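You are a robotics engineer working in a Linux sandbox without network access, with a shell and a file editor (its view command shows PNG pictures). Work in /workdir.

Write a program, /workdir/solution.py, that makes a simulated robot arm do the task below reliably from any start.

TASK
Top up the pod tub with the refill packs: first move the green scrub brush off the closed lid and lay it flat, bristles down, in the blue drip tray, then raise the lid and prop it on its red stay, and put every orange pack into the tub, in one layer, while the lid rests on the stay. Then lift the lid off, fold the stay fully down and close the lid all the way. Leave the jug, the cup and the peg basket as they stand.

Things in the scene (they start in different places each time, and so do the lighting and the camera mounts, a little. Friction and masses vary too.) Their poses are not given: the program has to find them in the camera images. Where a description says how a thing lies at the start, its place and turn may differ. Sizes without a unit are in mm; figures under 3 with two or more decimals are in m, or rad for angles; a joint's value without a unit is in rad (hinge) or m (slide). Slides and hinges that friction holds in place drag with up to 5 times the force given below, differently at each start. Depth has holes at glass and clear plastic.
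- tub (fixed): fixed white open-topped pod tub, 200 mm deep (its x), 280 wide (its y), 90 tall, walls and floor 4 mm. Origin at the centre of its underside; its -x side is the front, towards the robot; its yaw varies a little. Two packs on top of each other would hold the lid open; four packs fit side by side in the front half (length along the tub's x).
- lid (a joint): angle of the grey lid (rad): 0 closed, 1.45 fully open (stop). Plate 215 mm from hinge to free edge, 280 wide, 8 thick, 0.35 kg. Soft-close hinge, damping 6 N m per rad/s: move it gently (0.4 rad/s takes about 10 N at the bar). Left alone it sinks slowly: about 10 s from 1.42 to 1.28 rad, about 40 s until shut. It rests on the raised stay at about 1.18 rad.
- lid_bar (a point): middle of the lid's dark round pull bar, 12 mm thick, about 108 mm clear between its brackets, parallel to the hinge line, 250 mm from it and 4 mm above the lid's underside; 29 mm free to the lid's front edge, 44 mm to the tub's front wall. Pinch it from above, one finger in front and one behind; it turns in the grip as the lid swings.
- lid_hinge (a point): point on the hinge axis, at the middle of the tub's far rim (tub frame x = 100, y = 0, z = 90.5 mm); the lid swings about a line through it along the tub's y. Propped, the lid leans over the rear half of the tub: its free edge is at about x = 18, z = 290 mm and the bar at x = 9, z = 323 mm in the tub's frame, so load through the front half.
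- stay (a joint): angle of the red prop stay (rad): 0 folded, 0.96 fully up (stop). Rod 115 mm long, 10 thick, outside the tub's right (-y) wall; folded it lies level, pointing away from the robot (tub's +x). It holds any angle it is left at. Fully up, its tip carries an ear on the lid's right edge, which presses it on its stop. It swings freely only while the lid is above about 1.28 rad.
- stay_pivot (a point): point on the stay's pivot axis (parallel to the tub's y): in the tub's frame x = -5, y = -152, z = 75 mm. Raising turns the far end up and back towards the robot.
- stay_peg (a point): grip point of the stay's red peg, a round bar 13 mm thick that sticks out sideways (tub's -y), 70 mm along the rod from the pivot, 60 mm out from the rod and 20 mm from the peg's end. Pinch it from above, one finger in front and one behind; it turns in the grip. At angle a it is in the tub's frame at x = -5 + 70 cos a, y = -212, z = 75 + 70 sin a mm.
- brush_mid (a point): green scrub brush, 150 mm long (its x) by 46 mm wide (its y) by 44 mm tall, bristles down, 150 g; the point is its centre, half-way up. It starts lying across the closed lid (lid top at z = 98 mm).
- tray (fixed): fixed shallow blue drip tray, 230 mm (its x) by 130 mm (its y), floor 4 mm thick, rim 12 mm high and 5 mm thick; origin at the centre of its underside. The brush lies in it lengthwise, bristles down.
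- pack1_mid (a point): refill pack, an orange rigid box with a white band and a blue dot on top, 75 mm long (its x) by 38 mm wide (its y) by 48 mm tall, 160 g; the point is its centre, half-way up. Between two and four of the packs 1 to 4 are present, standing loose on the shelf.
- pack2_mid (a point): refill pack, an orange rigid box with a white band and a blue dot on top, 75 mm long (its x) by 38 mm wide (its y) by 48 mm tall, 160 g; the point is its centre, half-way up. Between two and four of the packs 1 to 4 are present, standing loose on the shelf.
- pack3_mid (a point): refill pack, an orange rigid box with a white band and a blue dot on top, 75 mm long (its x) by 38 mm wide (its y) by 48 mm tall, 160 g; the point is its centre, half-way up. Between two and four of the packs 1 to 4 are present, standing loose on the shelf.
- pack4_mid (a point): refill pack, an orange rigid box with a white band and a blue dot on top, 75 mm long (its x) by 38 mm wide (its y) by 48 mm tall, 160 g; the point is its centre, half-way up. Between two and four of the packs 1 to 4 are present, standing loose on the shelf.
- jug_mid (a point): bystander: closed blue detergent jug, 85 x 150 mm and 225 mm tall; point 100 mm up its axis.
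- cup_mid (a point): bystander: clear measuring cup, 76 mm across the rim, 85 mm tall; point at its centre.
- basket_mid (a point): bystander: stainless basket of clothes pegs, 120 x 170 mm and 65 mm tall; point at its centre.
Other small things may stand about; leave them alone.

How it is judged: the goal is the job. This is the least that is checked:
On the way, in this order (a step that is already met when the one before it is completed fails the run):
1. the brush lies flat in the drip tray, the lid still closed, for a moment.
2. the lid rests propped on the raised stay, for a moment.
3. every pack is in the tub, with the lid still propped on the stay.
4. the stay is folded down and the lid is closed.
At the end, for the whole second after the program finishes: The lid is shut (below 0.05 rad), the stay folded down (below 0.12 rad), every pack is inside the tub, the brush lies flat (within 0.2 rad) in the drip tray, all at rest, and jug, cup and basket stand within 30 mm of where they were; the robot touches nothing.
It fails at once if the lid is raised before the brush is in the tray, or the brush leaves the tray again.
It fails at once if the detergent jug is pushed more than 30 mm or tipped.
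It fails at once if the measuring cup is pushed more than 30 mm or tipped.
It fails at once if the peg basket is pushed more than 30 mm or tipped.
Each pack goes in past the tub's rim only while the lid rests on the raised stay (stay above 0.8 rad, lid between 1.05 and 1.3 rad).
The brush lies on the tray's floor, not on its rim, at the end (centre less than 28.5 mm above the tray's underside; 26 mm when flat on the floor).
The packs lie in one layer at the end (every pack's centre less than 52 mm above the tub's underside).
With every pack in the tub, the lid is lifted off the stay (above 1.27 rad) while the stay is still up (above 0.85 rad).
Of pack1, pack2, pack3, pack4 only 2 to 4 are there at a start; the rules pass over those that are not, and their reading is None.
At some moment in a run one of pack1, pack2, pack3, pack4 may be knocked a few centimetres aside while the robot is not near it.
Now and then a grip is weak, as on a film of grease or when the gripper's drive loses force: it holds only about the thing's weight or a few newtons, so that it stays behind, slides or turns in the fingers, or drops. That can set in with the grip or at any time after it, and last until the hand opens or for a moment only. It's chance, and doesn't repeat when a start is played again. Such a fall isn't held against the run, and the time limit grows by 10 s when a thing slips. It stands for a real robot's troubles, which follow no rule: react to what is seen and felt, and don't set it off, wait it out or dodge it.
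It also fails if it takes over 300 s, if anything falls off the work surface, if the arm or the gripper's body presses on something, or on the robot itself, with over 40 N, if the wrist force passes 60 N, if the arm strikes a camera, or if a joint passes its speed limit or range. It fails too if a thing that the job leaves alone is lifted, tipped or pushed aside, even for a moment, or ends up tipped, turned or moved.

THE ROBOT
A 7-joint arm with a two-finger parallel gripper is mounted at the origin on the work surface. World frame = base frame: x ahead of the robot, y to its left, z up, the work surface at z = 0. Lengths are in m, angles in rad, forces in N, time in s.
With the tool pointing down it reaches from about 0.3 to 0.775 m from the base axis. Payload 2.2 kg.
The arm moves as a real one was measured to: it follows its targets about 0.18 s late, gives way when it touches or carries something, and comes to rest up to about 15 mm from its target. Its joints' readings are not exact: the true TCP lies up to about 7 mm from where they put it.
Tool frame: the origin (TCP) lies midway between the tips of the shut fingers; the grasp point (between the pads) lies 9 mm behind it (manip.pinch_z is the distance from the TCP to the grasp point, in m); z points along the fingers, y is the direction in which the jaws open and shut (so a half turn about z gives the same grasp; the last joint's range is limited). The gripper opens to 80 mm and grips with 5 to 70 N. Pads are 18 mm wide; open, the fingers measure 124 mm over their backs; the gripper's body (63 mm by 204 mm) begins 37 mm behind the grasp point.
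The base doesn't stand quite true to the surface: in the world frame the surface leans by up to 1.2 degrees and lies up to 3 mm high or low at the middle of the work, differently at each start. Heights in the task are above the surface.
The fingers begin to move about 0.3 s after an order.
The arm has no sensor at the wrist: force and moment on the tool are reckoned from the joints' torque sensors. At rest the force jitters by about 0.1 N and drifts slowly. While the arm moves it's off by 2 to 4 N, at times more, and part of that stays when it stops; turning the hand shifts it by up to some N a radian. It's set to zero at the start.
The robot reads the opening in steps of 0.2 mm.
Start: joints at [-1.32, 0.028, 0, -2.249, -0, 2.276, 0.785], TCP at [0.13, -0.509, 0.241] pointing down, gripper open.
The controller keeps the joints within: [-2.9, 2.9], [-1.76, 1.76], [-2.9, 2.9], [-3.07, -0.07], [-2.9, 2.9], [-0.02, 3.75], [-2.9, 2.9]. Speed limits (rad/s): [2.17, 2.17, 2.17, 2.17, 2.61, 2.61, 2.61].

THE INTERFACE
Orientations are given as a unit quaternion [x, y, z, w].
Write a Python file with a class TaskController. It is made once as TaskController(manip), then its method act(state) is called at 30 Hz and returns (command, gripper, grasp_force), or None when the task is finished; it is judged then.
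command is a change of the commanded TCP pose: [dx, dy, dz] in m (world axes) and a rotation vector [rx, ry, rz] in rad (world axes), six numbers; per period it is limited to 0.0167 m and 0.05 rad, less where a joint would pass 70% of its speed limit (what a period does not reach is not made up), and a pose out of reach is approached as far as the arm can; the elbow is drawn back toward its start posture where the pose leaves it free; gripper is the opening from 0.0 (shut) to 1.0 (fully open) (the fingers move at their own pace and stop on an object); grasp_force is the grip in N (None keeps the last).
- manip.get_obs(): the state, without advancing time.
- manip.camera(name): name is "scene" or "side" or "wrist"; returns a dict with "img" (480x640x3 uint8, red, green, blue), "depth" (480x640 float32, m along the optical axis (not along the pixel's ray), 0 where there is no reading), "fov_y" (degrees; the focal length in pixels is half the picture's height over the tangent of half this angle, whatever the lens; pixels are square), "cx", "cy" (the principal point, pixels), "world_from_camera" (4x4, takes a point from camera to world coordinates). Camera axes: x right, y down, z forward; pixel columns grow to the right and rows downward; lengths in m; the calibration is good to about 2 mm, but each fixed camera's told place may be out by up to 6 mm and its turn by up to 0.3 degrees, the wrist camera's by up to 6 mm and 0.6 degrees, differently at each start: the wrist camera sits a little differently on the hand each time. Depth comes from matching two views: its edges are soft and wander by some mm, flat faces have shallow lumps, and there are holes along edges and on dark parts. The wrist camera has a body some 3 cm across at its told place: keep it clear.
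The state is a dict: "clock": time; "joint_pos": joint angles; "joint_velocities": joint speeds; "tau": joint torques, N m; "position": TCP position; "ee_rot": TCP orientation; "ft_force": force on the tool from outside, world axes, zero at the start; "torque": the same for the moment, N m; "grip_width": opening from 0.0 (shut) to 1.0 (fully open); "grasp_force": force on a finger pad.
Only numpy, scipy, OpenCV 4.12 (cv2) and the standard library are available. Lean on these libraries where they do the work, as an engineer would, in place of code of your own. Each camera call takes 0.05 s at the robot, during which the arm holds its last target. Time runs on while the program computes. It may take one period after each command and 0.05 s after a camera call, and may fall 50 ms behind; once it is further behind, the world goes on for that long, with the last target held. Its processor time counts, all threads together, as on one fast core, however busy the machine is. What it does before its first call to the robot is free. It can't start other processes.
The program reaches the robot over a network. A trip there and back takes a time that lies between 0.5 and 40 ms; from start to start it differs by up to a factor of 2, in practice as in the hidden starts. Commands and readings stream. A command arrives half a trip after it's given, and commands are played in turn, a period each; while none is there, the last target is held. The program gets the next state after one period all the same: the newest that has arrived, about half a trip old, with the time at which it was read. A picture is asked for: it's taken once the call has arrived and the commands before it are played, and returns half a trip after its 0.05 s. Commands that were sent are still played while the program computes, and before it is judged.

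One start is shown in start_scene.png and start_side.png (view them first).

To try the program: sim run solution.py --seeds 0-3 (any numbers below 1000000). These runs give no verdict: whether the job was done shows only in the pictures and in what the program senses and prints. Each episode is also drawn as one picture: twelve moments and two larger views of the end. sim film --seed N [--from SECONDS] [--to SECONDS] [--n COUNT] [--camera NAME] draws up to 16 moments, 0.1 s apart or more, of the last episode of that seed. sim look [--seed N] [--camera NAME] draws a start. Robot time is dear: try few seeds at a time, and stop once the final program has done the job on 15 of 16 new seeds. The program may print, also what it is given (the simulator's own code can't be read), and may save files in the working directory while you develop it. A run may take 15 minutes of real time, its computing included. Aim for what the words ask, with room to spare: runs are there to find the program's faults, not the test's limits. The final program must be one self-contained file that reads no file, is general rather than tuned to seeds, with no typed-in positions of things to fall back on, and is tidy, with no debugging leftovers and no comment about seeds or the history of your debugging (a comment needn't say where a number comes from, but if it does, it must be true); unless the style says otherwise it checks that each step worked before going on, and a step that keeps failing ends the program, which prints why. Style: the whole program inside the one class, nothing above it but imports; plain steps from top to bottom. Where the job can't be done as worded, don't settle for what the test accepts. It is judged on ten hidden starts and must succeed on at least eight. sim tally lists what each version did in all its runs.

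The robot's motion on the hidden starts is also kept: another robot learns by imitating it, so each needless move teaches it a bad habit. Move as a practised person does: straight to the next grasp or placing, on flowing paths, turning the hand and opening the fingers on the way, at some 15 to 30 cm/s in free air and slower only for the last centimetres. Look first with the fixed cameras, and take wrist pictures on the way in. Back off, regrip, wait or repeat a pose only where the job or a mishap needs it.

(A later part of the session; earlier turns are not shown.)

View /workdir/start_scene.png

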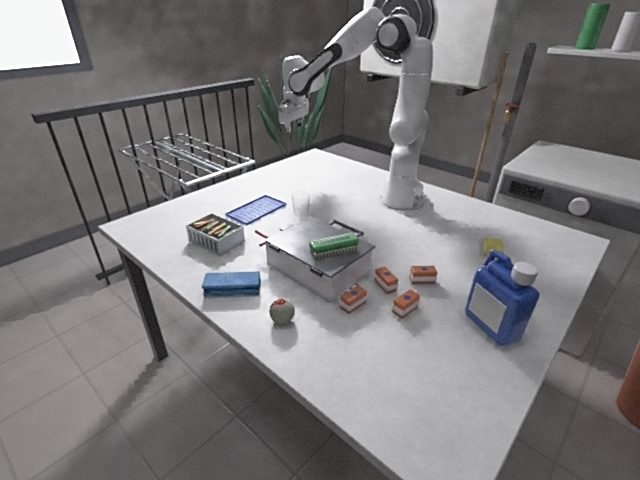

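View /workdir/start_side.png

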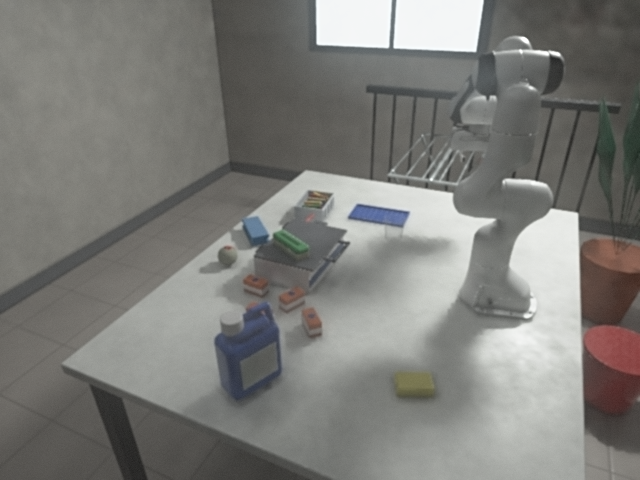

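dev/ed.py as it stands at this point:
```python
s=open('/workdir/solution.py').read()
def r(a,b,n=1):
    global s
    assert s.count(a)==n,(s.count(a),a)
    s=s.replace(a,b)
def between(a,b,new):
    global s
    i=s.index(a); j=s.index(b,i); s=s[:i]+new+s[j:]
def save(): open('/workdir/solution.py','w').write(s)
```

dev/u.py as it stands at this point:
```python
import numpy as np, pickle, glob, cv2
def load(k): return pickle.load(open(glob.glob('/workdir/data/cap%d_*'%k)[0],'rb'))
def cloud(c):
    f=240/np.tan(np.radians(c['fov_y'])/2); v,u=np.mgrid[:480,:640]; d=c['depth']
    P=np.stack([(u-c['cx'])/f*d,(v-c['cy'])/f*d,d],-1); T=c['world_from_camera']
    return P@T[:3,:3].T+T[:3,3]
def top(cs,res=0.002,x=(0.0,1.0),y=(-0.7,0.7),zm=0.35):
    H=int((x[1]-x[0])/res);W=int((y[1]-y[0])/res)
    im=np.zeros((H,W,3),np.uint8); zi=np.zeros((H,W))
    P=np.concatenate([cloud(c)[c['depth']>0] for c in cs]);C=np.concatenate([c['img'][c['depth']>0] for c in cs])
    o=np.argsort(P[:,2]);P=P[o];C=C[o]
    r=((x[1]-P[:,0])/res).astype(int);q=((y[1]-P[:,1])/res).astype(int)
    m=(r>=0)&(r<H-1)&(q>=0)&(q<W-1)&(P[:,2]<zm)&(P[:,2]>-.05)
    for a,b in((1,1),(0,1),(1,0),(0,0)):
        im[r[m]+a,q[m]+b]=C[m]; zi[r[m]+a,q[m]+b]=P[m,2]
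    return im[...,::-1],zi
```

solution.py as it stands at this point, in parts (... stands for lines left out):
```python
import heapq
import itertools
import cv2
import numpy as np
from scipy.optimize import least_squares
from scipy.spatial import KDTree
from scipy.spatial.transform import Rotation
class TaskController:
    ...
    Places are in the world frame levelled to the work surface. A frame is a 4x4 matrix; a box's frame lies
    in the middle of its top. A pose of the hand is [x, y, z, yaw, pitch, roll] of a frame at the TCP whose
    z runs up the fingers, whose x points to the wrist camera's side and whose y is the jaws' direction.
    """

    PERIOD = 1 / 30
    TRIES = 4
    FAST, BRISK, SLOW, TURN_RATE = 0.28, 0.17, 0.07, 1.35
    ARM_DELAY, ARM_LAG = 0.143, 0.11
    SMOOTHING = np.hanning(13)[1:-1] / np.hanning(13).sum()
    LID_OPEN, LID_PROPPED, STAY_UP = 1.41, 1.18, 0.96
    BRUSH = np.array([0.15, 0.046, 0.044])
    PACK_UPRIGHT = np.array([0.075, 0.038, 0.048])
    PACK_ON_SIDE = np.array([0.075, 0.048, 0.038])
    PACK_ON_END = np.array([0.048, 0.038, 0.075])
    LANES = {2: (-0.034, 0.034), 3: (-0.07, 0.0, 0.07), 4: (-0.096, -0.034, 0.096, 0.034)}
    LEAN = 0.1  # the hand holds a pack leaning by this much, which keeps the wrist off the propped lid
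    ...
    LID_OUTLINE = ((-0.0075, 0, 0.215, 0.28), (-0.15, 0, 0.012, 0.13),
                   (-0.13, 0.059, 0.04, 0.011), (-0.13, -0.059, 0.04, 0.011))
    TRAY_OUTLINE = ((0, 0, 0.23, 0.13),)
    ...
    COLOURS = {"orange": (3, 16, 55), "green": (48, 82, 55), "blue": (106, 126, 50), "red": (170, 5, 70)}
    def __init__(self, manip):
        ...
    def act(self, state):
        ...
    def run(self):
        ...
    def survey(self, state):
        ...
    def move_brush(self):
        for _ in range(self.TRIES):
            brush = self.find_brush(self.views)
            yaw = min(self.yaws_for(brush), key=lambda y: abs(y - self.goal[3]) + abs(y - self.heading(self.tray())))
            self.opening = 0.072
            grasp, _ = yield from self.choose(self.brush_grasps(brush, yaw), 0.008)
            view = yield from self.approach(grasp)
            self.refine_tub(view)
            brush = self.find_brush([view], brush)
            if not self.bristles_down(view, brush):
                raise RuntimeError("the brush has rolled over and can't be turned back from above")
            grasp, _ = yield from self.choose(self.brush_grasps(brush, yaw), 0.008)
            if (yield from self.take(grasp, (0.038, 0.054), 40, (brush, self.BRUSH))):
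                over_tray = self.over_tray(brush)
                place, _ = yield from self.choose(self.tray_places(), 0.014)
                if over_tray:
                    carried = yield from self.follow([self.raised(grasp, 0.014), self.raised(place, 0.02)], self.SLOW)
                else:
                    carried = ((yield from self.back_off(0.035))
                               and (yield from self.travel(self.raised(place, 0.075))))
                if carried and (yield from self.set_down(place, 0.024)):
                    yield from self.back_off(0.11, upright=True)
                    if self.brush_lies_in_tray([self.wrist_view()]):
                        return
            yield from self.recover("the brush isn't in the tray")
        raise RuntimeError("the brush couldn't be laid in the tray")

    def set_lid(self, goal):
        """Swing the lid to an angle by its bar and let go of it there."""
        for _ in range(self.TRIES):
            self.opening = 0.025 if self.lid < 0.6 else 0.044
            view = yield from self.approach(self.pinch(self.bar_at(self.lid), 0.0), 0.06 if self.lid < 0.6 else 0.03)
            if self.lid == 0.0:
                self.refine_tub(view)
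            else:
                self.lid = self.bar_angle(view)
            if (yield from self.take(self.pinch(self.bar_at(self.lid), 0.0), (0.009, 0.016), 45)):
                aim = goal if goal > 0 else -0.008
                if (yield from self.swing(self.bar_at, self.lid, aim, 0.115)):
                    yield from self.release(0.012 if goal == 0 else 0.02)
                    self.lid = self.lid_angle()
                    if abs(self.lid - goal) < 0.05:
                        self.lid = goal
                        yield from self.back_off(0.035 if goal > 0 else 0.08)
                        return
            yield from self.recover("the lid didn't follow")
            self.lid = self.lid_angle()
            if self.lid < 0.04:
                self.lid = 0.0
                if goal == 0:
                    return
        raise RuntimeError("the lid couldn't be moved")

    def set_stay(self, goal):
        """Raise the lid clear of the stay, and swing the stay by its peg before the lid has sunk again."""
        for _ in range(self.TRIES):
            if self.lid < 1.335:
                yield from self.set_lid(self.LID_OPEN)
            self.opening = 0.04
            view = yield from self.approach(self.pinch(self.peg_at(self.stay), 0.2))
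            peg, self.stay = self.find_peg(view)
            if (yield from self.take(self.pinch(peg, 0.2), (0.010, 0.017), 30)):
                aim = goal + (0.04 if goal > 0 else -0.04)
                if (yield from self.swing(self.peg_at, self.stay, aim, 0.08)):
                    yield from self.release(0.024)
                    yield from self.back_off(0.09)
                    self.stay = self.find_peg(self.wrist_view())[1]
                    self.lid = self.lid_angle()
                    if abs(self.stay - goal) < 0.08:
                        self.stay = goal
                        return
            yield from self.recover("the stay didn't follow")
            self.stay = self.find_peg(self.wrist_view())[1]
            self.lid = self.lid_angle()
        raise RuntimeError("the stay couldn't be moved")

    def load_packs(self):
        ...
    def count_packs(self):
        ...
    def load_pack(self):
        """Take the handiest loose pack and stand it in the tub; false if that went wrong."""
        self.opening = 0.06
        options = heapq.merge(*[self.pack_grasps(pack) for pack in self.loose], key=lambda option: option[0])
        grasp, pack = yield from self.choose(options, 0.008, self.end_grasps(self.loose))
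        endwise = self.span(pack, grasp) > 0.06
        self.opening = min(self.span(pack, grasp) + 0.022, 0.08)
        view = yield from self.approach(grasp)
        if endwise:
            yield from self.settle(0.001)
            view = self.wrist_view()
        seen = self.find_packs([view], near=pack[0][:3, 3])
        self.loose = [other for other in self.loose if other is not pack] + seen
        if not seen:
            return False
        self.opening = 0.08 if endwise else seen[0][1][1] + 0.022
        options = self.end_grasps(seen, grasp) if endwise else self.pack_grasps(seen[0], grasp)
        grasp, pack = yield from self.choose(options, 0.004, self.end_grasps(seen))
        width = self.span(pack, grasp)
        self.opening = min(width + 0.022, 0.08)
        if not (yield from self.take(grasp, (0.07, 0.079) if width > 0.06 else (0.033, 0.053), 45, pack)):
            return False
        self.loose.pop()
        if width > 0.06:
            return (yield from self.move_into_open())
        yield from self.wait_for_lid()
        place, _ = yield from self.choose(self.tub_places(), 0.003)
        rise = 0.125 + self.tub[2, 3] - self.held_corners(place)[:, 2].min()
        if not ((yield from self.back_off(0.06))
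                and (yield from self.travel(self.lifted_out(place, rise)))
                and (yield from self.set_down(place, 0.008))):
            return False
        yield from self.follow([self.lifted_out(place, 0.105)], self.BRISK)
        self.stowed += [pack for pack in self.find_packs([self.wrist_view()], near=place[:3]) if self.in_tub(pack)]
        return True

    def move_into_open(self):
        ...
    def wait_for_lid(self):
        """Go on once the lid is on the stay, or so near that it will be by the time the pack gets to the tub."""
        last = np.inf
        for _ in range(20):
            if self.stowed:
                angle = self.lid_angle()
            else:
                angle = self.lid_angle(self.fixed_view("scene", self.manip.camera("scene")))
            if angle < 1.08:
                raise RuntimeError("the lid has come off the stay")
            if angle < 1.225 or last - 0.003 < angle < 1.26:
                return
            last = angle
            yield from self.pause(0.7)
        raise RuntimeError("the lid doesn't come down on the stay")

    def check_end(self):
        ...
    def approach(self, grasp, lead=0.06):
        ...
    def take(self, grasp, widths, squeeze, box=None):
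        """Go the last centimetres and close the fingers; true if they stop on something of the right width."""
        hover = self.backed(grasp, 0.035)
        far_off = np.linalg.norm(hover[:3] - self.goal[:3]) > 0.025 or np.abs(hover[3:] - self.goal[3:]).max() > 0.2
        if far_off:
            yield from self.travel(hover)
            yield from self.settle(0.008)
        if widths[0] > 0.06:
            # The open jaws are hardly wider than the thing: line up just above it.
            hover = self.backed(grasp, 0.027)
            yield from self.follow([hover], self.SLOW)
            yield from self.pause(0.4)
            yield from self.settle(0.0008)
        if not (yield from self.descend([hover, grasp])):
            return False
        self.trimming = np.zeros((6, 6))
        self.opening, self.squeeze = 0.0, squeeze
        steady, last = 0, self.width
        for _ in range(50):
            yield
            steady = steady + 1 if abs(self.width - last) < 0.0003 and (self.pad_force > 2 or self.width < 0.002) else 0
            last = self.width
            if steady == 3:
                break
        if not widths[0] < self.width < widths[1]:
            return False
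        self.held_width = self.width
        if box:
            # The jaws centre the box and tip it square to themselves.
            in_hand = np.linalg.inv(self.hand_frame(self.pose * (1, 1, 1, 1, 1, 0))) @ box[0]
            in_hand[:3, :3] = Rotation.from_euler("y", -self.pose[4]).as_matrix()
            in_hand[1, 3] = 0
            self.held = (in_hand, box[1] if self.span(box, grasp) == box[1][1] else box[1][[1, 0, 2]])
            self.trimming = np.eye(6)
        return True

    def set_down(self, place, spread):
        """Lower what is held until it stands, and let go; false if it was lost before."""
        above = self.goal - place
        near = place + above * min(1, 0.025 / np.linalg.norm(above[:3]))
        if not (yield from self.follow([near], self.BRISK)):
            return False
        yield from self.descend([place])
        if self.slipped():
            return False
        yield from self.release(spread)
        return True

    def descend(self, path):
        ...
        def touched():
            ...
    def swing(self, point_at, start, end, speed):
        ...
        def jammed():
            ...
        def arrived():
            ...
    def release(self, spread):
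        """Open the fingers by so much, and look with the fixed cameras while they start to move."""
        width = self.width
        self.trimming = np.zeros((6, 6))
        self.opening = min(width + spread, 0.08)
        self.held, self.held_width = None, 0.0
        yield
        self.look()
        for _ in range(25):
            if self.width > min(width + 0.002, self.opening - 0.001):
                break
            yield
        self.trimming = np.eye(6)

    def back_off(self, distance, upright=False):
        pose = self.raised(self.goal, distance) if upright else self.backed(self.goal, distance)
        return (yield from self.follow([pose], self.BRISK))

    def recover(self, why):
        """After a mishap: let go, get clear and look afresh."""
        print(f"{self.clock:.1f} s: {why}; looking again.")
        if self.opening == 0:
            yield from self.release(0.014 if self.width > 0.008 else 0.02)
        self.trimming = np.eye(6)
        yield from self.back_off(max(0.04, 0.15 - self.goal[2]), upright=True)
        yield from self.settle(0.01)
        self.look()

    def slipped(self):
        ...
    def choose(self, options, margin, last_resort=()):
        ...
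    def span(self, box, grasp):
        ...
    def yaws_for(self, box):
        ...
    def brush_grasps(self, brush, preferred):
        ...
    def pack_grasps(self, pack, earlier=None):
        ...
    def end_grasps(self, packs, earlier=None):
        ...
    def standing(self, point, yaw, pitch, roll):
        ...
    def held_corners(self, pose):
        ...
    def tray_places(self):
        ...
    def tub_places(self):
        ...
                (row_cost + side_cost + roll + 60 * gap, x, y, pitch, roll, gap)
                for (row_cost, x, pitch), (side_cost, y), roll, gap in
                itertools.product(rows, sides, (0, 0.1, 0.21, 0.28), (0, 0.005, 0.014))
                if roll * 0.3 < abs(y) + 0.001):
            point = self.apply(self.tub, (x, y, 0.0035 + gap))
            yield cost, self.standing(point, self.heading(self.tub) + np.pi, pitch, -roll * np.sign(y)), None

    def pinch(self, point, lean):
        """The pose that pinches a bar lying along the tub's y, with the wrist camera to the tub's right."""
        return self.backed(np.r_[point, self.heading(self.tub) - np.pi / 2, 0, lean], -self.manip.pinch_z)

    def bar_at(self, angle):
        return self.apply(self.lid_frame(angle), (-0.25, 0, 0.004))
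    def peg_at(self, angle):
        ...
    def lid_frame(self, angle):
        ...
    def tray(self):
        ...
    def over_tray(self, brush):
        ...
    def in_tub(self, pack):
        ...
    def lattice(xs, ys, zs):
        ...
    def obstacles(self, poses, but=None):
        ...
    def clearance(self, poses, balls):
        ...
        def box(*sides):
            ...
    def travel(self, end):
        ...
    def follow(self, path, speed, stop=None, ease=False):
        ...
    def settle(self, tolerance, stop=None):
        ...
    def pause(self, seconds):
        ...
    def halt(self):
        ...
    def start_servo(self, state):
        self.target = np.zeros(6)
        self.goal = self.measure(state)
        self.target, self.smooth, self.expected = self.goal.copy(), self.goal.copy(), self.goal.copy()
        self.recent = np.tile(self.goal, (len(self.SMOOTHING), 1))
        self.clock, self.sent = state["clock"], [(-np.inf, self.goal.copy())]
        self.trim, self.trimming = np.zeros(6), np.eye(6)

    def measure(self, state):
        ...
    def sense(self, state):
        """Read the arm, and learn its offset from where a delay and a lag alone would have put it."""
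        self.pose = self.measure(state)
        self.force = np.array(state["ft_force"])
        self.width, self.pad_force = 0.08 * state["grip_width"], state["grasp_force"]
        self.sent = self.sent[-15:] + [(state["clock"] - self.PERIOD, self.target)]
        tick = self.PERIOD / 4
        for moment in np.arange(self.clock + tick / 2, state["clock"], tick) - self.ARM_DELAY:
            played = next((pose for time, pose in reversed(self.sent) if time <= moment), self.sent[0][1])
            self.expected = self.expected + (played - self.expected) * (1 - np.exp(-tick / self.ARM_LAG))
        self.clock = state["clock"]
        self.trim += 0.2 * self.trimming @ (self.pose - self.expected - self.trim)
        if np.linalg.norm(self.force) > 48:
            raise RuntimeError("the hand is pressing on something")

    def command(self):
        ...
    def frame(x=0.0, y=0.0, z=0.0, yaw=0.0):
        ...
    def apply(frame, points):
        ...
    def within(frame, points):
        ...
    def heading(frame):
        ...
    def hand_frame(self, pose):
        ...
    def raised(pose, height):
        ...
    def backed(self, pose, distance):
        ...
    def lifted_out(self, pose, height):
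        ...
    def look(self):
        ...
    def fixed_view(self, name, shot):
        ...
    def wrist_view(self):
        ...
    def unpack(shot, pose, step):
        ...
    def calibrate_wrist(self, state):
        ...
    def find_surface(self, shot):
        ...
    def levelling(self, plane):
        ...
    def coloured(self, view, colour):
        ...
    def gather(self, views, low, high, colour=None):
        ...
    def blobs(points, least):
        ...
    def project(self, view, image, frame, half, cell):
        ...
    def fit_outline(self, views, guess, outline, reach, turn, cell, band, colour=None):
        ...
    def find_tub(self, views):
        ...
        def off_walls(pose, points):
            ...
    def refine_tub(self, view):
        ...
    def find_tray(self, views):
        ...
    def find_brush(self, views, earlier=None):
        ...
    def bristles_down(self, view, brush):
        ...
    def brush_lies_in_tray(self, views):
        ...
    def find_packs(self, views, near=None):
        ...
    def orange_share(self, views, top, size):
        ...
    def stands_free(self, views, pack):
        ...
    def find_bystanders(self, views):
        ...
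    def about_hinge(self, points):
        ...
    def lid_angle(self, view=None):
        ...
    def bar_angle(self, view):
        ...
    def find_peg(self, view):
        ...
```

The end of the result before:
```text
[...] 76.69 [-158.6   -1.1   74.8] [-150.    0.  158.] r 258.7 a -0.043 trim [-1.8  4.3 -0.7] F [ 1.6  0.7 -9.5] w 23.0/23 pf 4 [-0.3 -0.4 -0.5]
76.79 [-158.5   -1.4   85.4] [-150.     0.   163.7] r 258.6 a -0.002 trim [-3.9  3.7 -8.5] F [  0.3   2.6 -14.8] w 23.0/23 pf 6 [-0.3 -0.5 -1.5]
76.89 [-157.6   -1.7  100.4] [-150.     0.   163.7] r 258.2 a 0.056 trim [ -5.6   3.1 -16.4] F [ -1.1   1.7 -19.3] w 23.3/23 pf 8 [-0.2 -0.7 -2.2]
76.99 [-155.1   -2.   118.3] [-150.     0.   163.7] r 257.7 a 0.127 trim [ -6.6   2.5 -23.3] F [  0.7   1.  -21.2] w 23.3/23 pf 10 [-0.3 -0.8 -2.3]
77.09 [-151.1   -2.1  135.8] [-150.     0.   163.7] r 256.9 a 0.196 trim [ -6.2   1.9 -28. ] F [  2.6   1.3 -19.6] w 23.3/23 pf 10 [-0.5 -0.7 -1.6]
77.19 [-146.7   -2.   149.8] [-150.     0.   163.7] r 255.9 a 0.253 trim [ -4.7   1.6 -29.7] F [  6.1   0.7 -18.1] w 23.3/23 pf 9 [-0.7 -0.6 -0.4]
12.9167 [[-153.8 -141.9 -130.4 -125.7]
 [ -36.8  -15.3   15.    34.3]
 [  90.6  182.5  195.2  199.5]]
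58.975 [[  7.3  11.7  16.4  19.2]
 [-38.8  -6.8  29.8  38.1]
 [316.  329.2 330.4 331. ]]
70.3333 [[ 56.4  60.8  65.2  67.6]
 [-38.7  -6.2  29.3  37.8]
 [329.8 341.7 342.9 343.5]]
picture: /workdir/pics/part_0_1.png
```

```bash
cd /workdir/dev; python3 - <<'E'
from ed import *
r("0.28, 0.17, 0.07, 1.35","0.26, 0.17, 0.075, 1.35")
r("= 1.41, 1.18, 0.96","= 1.4, 1.18, 0.96")
between("    def set_lid(","    def set_stay",'''    def set_lid(self, goal):
        """Swing the lid to an angle by its bar and let go of it there."""
        for _ in range(self.TRIES):
            # Low down, one finger has to fit between the bar and the lid's edge.
            low = self.lid < 0.6
            self.opening = 0.023 if low else 0.044
            view = yield from self.approach(self.pinch(self.bar_at(self.lid)), 0.07 if low else 0.03)
            if self.lid == 0.0:
                self.refine_tub(view)
            else:
                self.lid = self.bar_angle(view)
            # The bar rolls towards the fingertips as the lid rises, so it is taken deeper for that.
            grasp = self.pinch(self.bar_at(self.lid), deeper=0.003 * max(goal - self.lid, 0))
            if ((yield from self.take(grasp, (0.009, 0.016), 45))
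                    and (yield from self.swing(self.bar_at, self.lid, goal, 0.1))):
                yield from self.release(0.012 if goal == 0 else 0.02)
                self.lid = self.lid_angle()
                if abs(self.lid - goal) < 0.055:
                    self.lid = goal
                    yield from self.back_off(0.035 if goal > 0 else 0.08)
                    return
            yield from self.recover("the lid didn't follow")
            self.lid = self.lid_angle()
            if self.lid < 0.04:
                self.lid = 0.0
                if goal == 0:
                    return
        raise RuntimeError("the lid couldn't be moved")

''')
r("if self.lid < 1.335:","if self.lid < 1.345:")
r("if angle < 1.225 or","if angle < 1.24 or")
r("self.pause(0.7)","self.pause(0.6)")
r("range(20):\n            if self.stowed","range(40):\n            if self.stowed")
r("""                aim = goal + (0.04 if goal > 0 else -0.04)
""","""                aim = goal + (0.02 if goal > 0 else -0.02)
""")
r("""    def pinch(self, point, lean):""","""    def pinch(self, point, lean=0.0, deeper=0.0):""")
r("-self.manip.pinch_z)","-self.manip.pinch_z - deeper)")
between("        if not (yield from self.descend([hover, grasp])):","        if not widths[0] < self.width",'''        if not (yield from self.descend([hover, grasp], 0.012, 0.004)):
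            return False
        self.opening, self.squeeze = 0.0, squeeze
        last = self.width
        for _ in range(50):
            yield
            if last - self.width > 0.001:
                self.trimming = False
            elif self.pad_force > squeeze / 2 or self.width < 0.002 or not self.trimming:
                break
            last = self.width
        self.trimming = False
''')
r("""[[1, 0, 2]])
            self.trimming = np.eye(6)
""","""[[1, 0, 2]])
""")
between("        yield from self.descend([place])","    def recover",'''        yield from self.descend([place], 0.005, 0.005)
        if self.slipped():
            return False
        yield from self.release(spread)
        return True

    def descend(self, path, ahead, aside):
        """Move slowly down a path, stopping if the hand meets something; true if it gets there.

        The fingers are slow to start, so this returns when the hand is still so far ahead of the end.
        """
        before, end = self.force[2], path[-1]

        def touched():
            return self.force[2] - before > 9

        def arriving():
            x, y, z = self.within(self.hand_frame(end), self.pose[:3])
            return touched() or (z < ahead and np.hypot(x, y) < aside)

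        if (yield from self.follow(path, self.SLOW, touched)):
            yield from self.settle(0.0, arriving)
        if touched():
            self.halt()
            return np.linalg.norm(self.pose[:3] - end[:3]) < 0.005
        return np.linalg.norm(self.pose[:3] - end[:3]) < ahead + aside

    def swing(self, point_at, start, end, speed):
        """Lead a pinched bar along its arc, leaving the arm to give way, and slacken once it is there."""
        self.halt()
        self.trim[:3] = 0
        offset = self.goal[:3] - point_at(start)
        arc = [np.r_[point_at(angle) + offset, self.goal[3:]] for angle in np.linspace(start, end, 25)]
        onward = np.sign(end - start) * np.r_[point_at(end + 0.01) - point_at(end - 0.01), 0, 0, 0]
        onward /= np.linalg.norm(onward)
        before = self.force.copy()

        def jammed():
            return np.linalg.norm(self.force - before) > 32

        def arrived():
            return (arc[-1] - self.pose) @ onward < 0.004 and np.linalg.norm(arc[-1][:3] - self.pose[:3]) < 0.03

        # The dragging arm stays behind its goal, so the goal goes on past the end.
        free = yield from self.follow(arc + [arc[-1] + 0.008 * onward], speed, jammed)
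        if free:
            yield from self.follow([arc[-1] + 0.036 * onward], 0.02, lambda: arrived() or jammed())
        self.halt()
        yield from self.pause(0.07)
        return free and not self.slipped()

    def release(self, spread):
        """Open the fingers by so much, and look with the fixed cameras while they start to move."""
        width = self.width
        self.trimming = False
        self.opening = min(width + spread, 0.08)
        self.held, self.held_width = None, 0.0
        yield from self.pause(0.1)
        self.look()
        for _ in range(25):
            yield
            if self.width > min(width + 0.0008, self.opening - 0.001):
                break

    def back_off(self, distance, upright=False):
        self.trimming = True
        pose = self.raised(self.goal, distance) if upright else self.backed(self.goal, distance)
        return (yield from self.follow([pose], self.BRISK))

''')
r("""        self.trimming = np.eye(6)
        yield from self.back_off(max""","""        yield from self.back_off(max""")
r("self.trim, self.trimming = np.zeros(6), np.eye(6)","self.trim, self.trimming = np.zeros(6), True")
r("        self.trim += 0.2 * self.trimming @ (","        if self.trimming:\n            self.trim += 0.2 * (")
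r("""        yield from self.follow([self.lifted_out(place, 0.105)], self.BRISK)
""","""        self.trimming = True
        yield from self.follow([self.lifted_out(place, 0.105)], self.BRISK)
""")
r("""                    carried = yield from self.follow([self.raised(grasp, 0.014), self.raised(place, 0.02)], self.SLOW)
""","""                    carried = ((yield from self.back_off(0.014))
                               and (yield from self.follow([self.raised(place, 0.02)], self.SLOW)))
""")
save()
E
python3 - <<'E'
import re,glob,pickle,numpy as np
t=open('/workdir/dev/log').read()
import sys; sys.path.insert(0,'/workdir/dev')
from u import load
m={}
for b in t.split('seed ')[1:]:
    x=re.search(r"scene .*?array\(\[\[\s*(\S+),",b,re.S)
    if x: m[round(float(x.group(1)),6)]=b.split(':')[0]
print({k:m.get(round(load(k)['scene']['world_from_camera'][0,0],6)) for k in range(36)})
E
```

```text
{0: None, 1: None, 2: None, 3: None, 4: None, 5: None, 6: None, 7: None, 8: '11', 9: '8', 10: '10', 11: '9', 12: '12', 13: '13', 14: '14', 15: '15', 16: '17', 17: '16', 18: '18', 19: '19', 20: '20', 21: '21', 22: '22', 23: '23', 24: '24', 25: None, 26: '26', 27: '27', 28: '28', 29: '29', 30: None, 31: '31', 32: '33', 33: '32', 34: '34', 35: '35'}
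```

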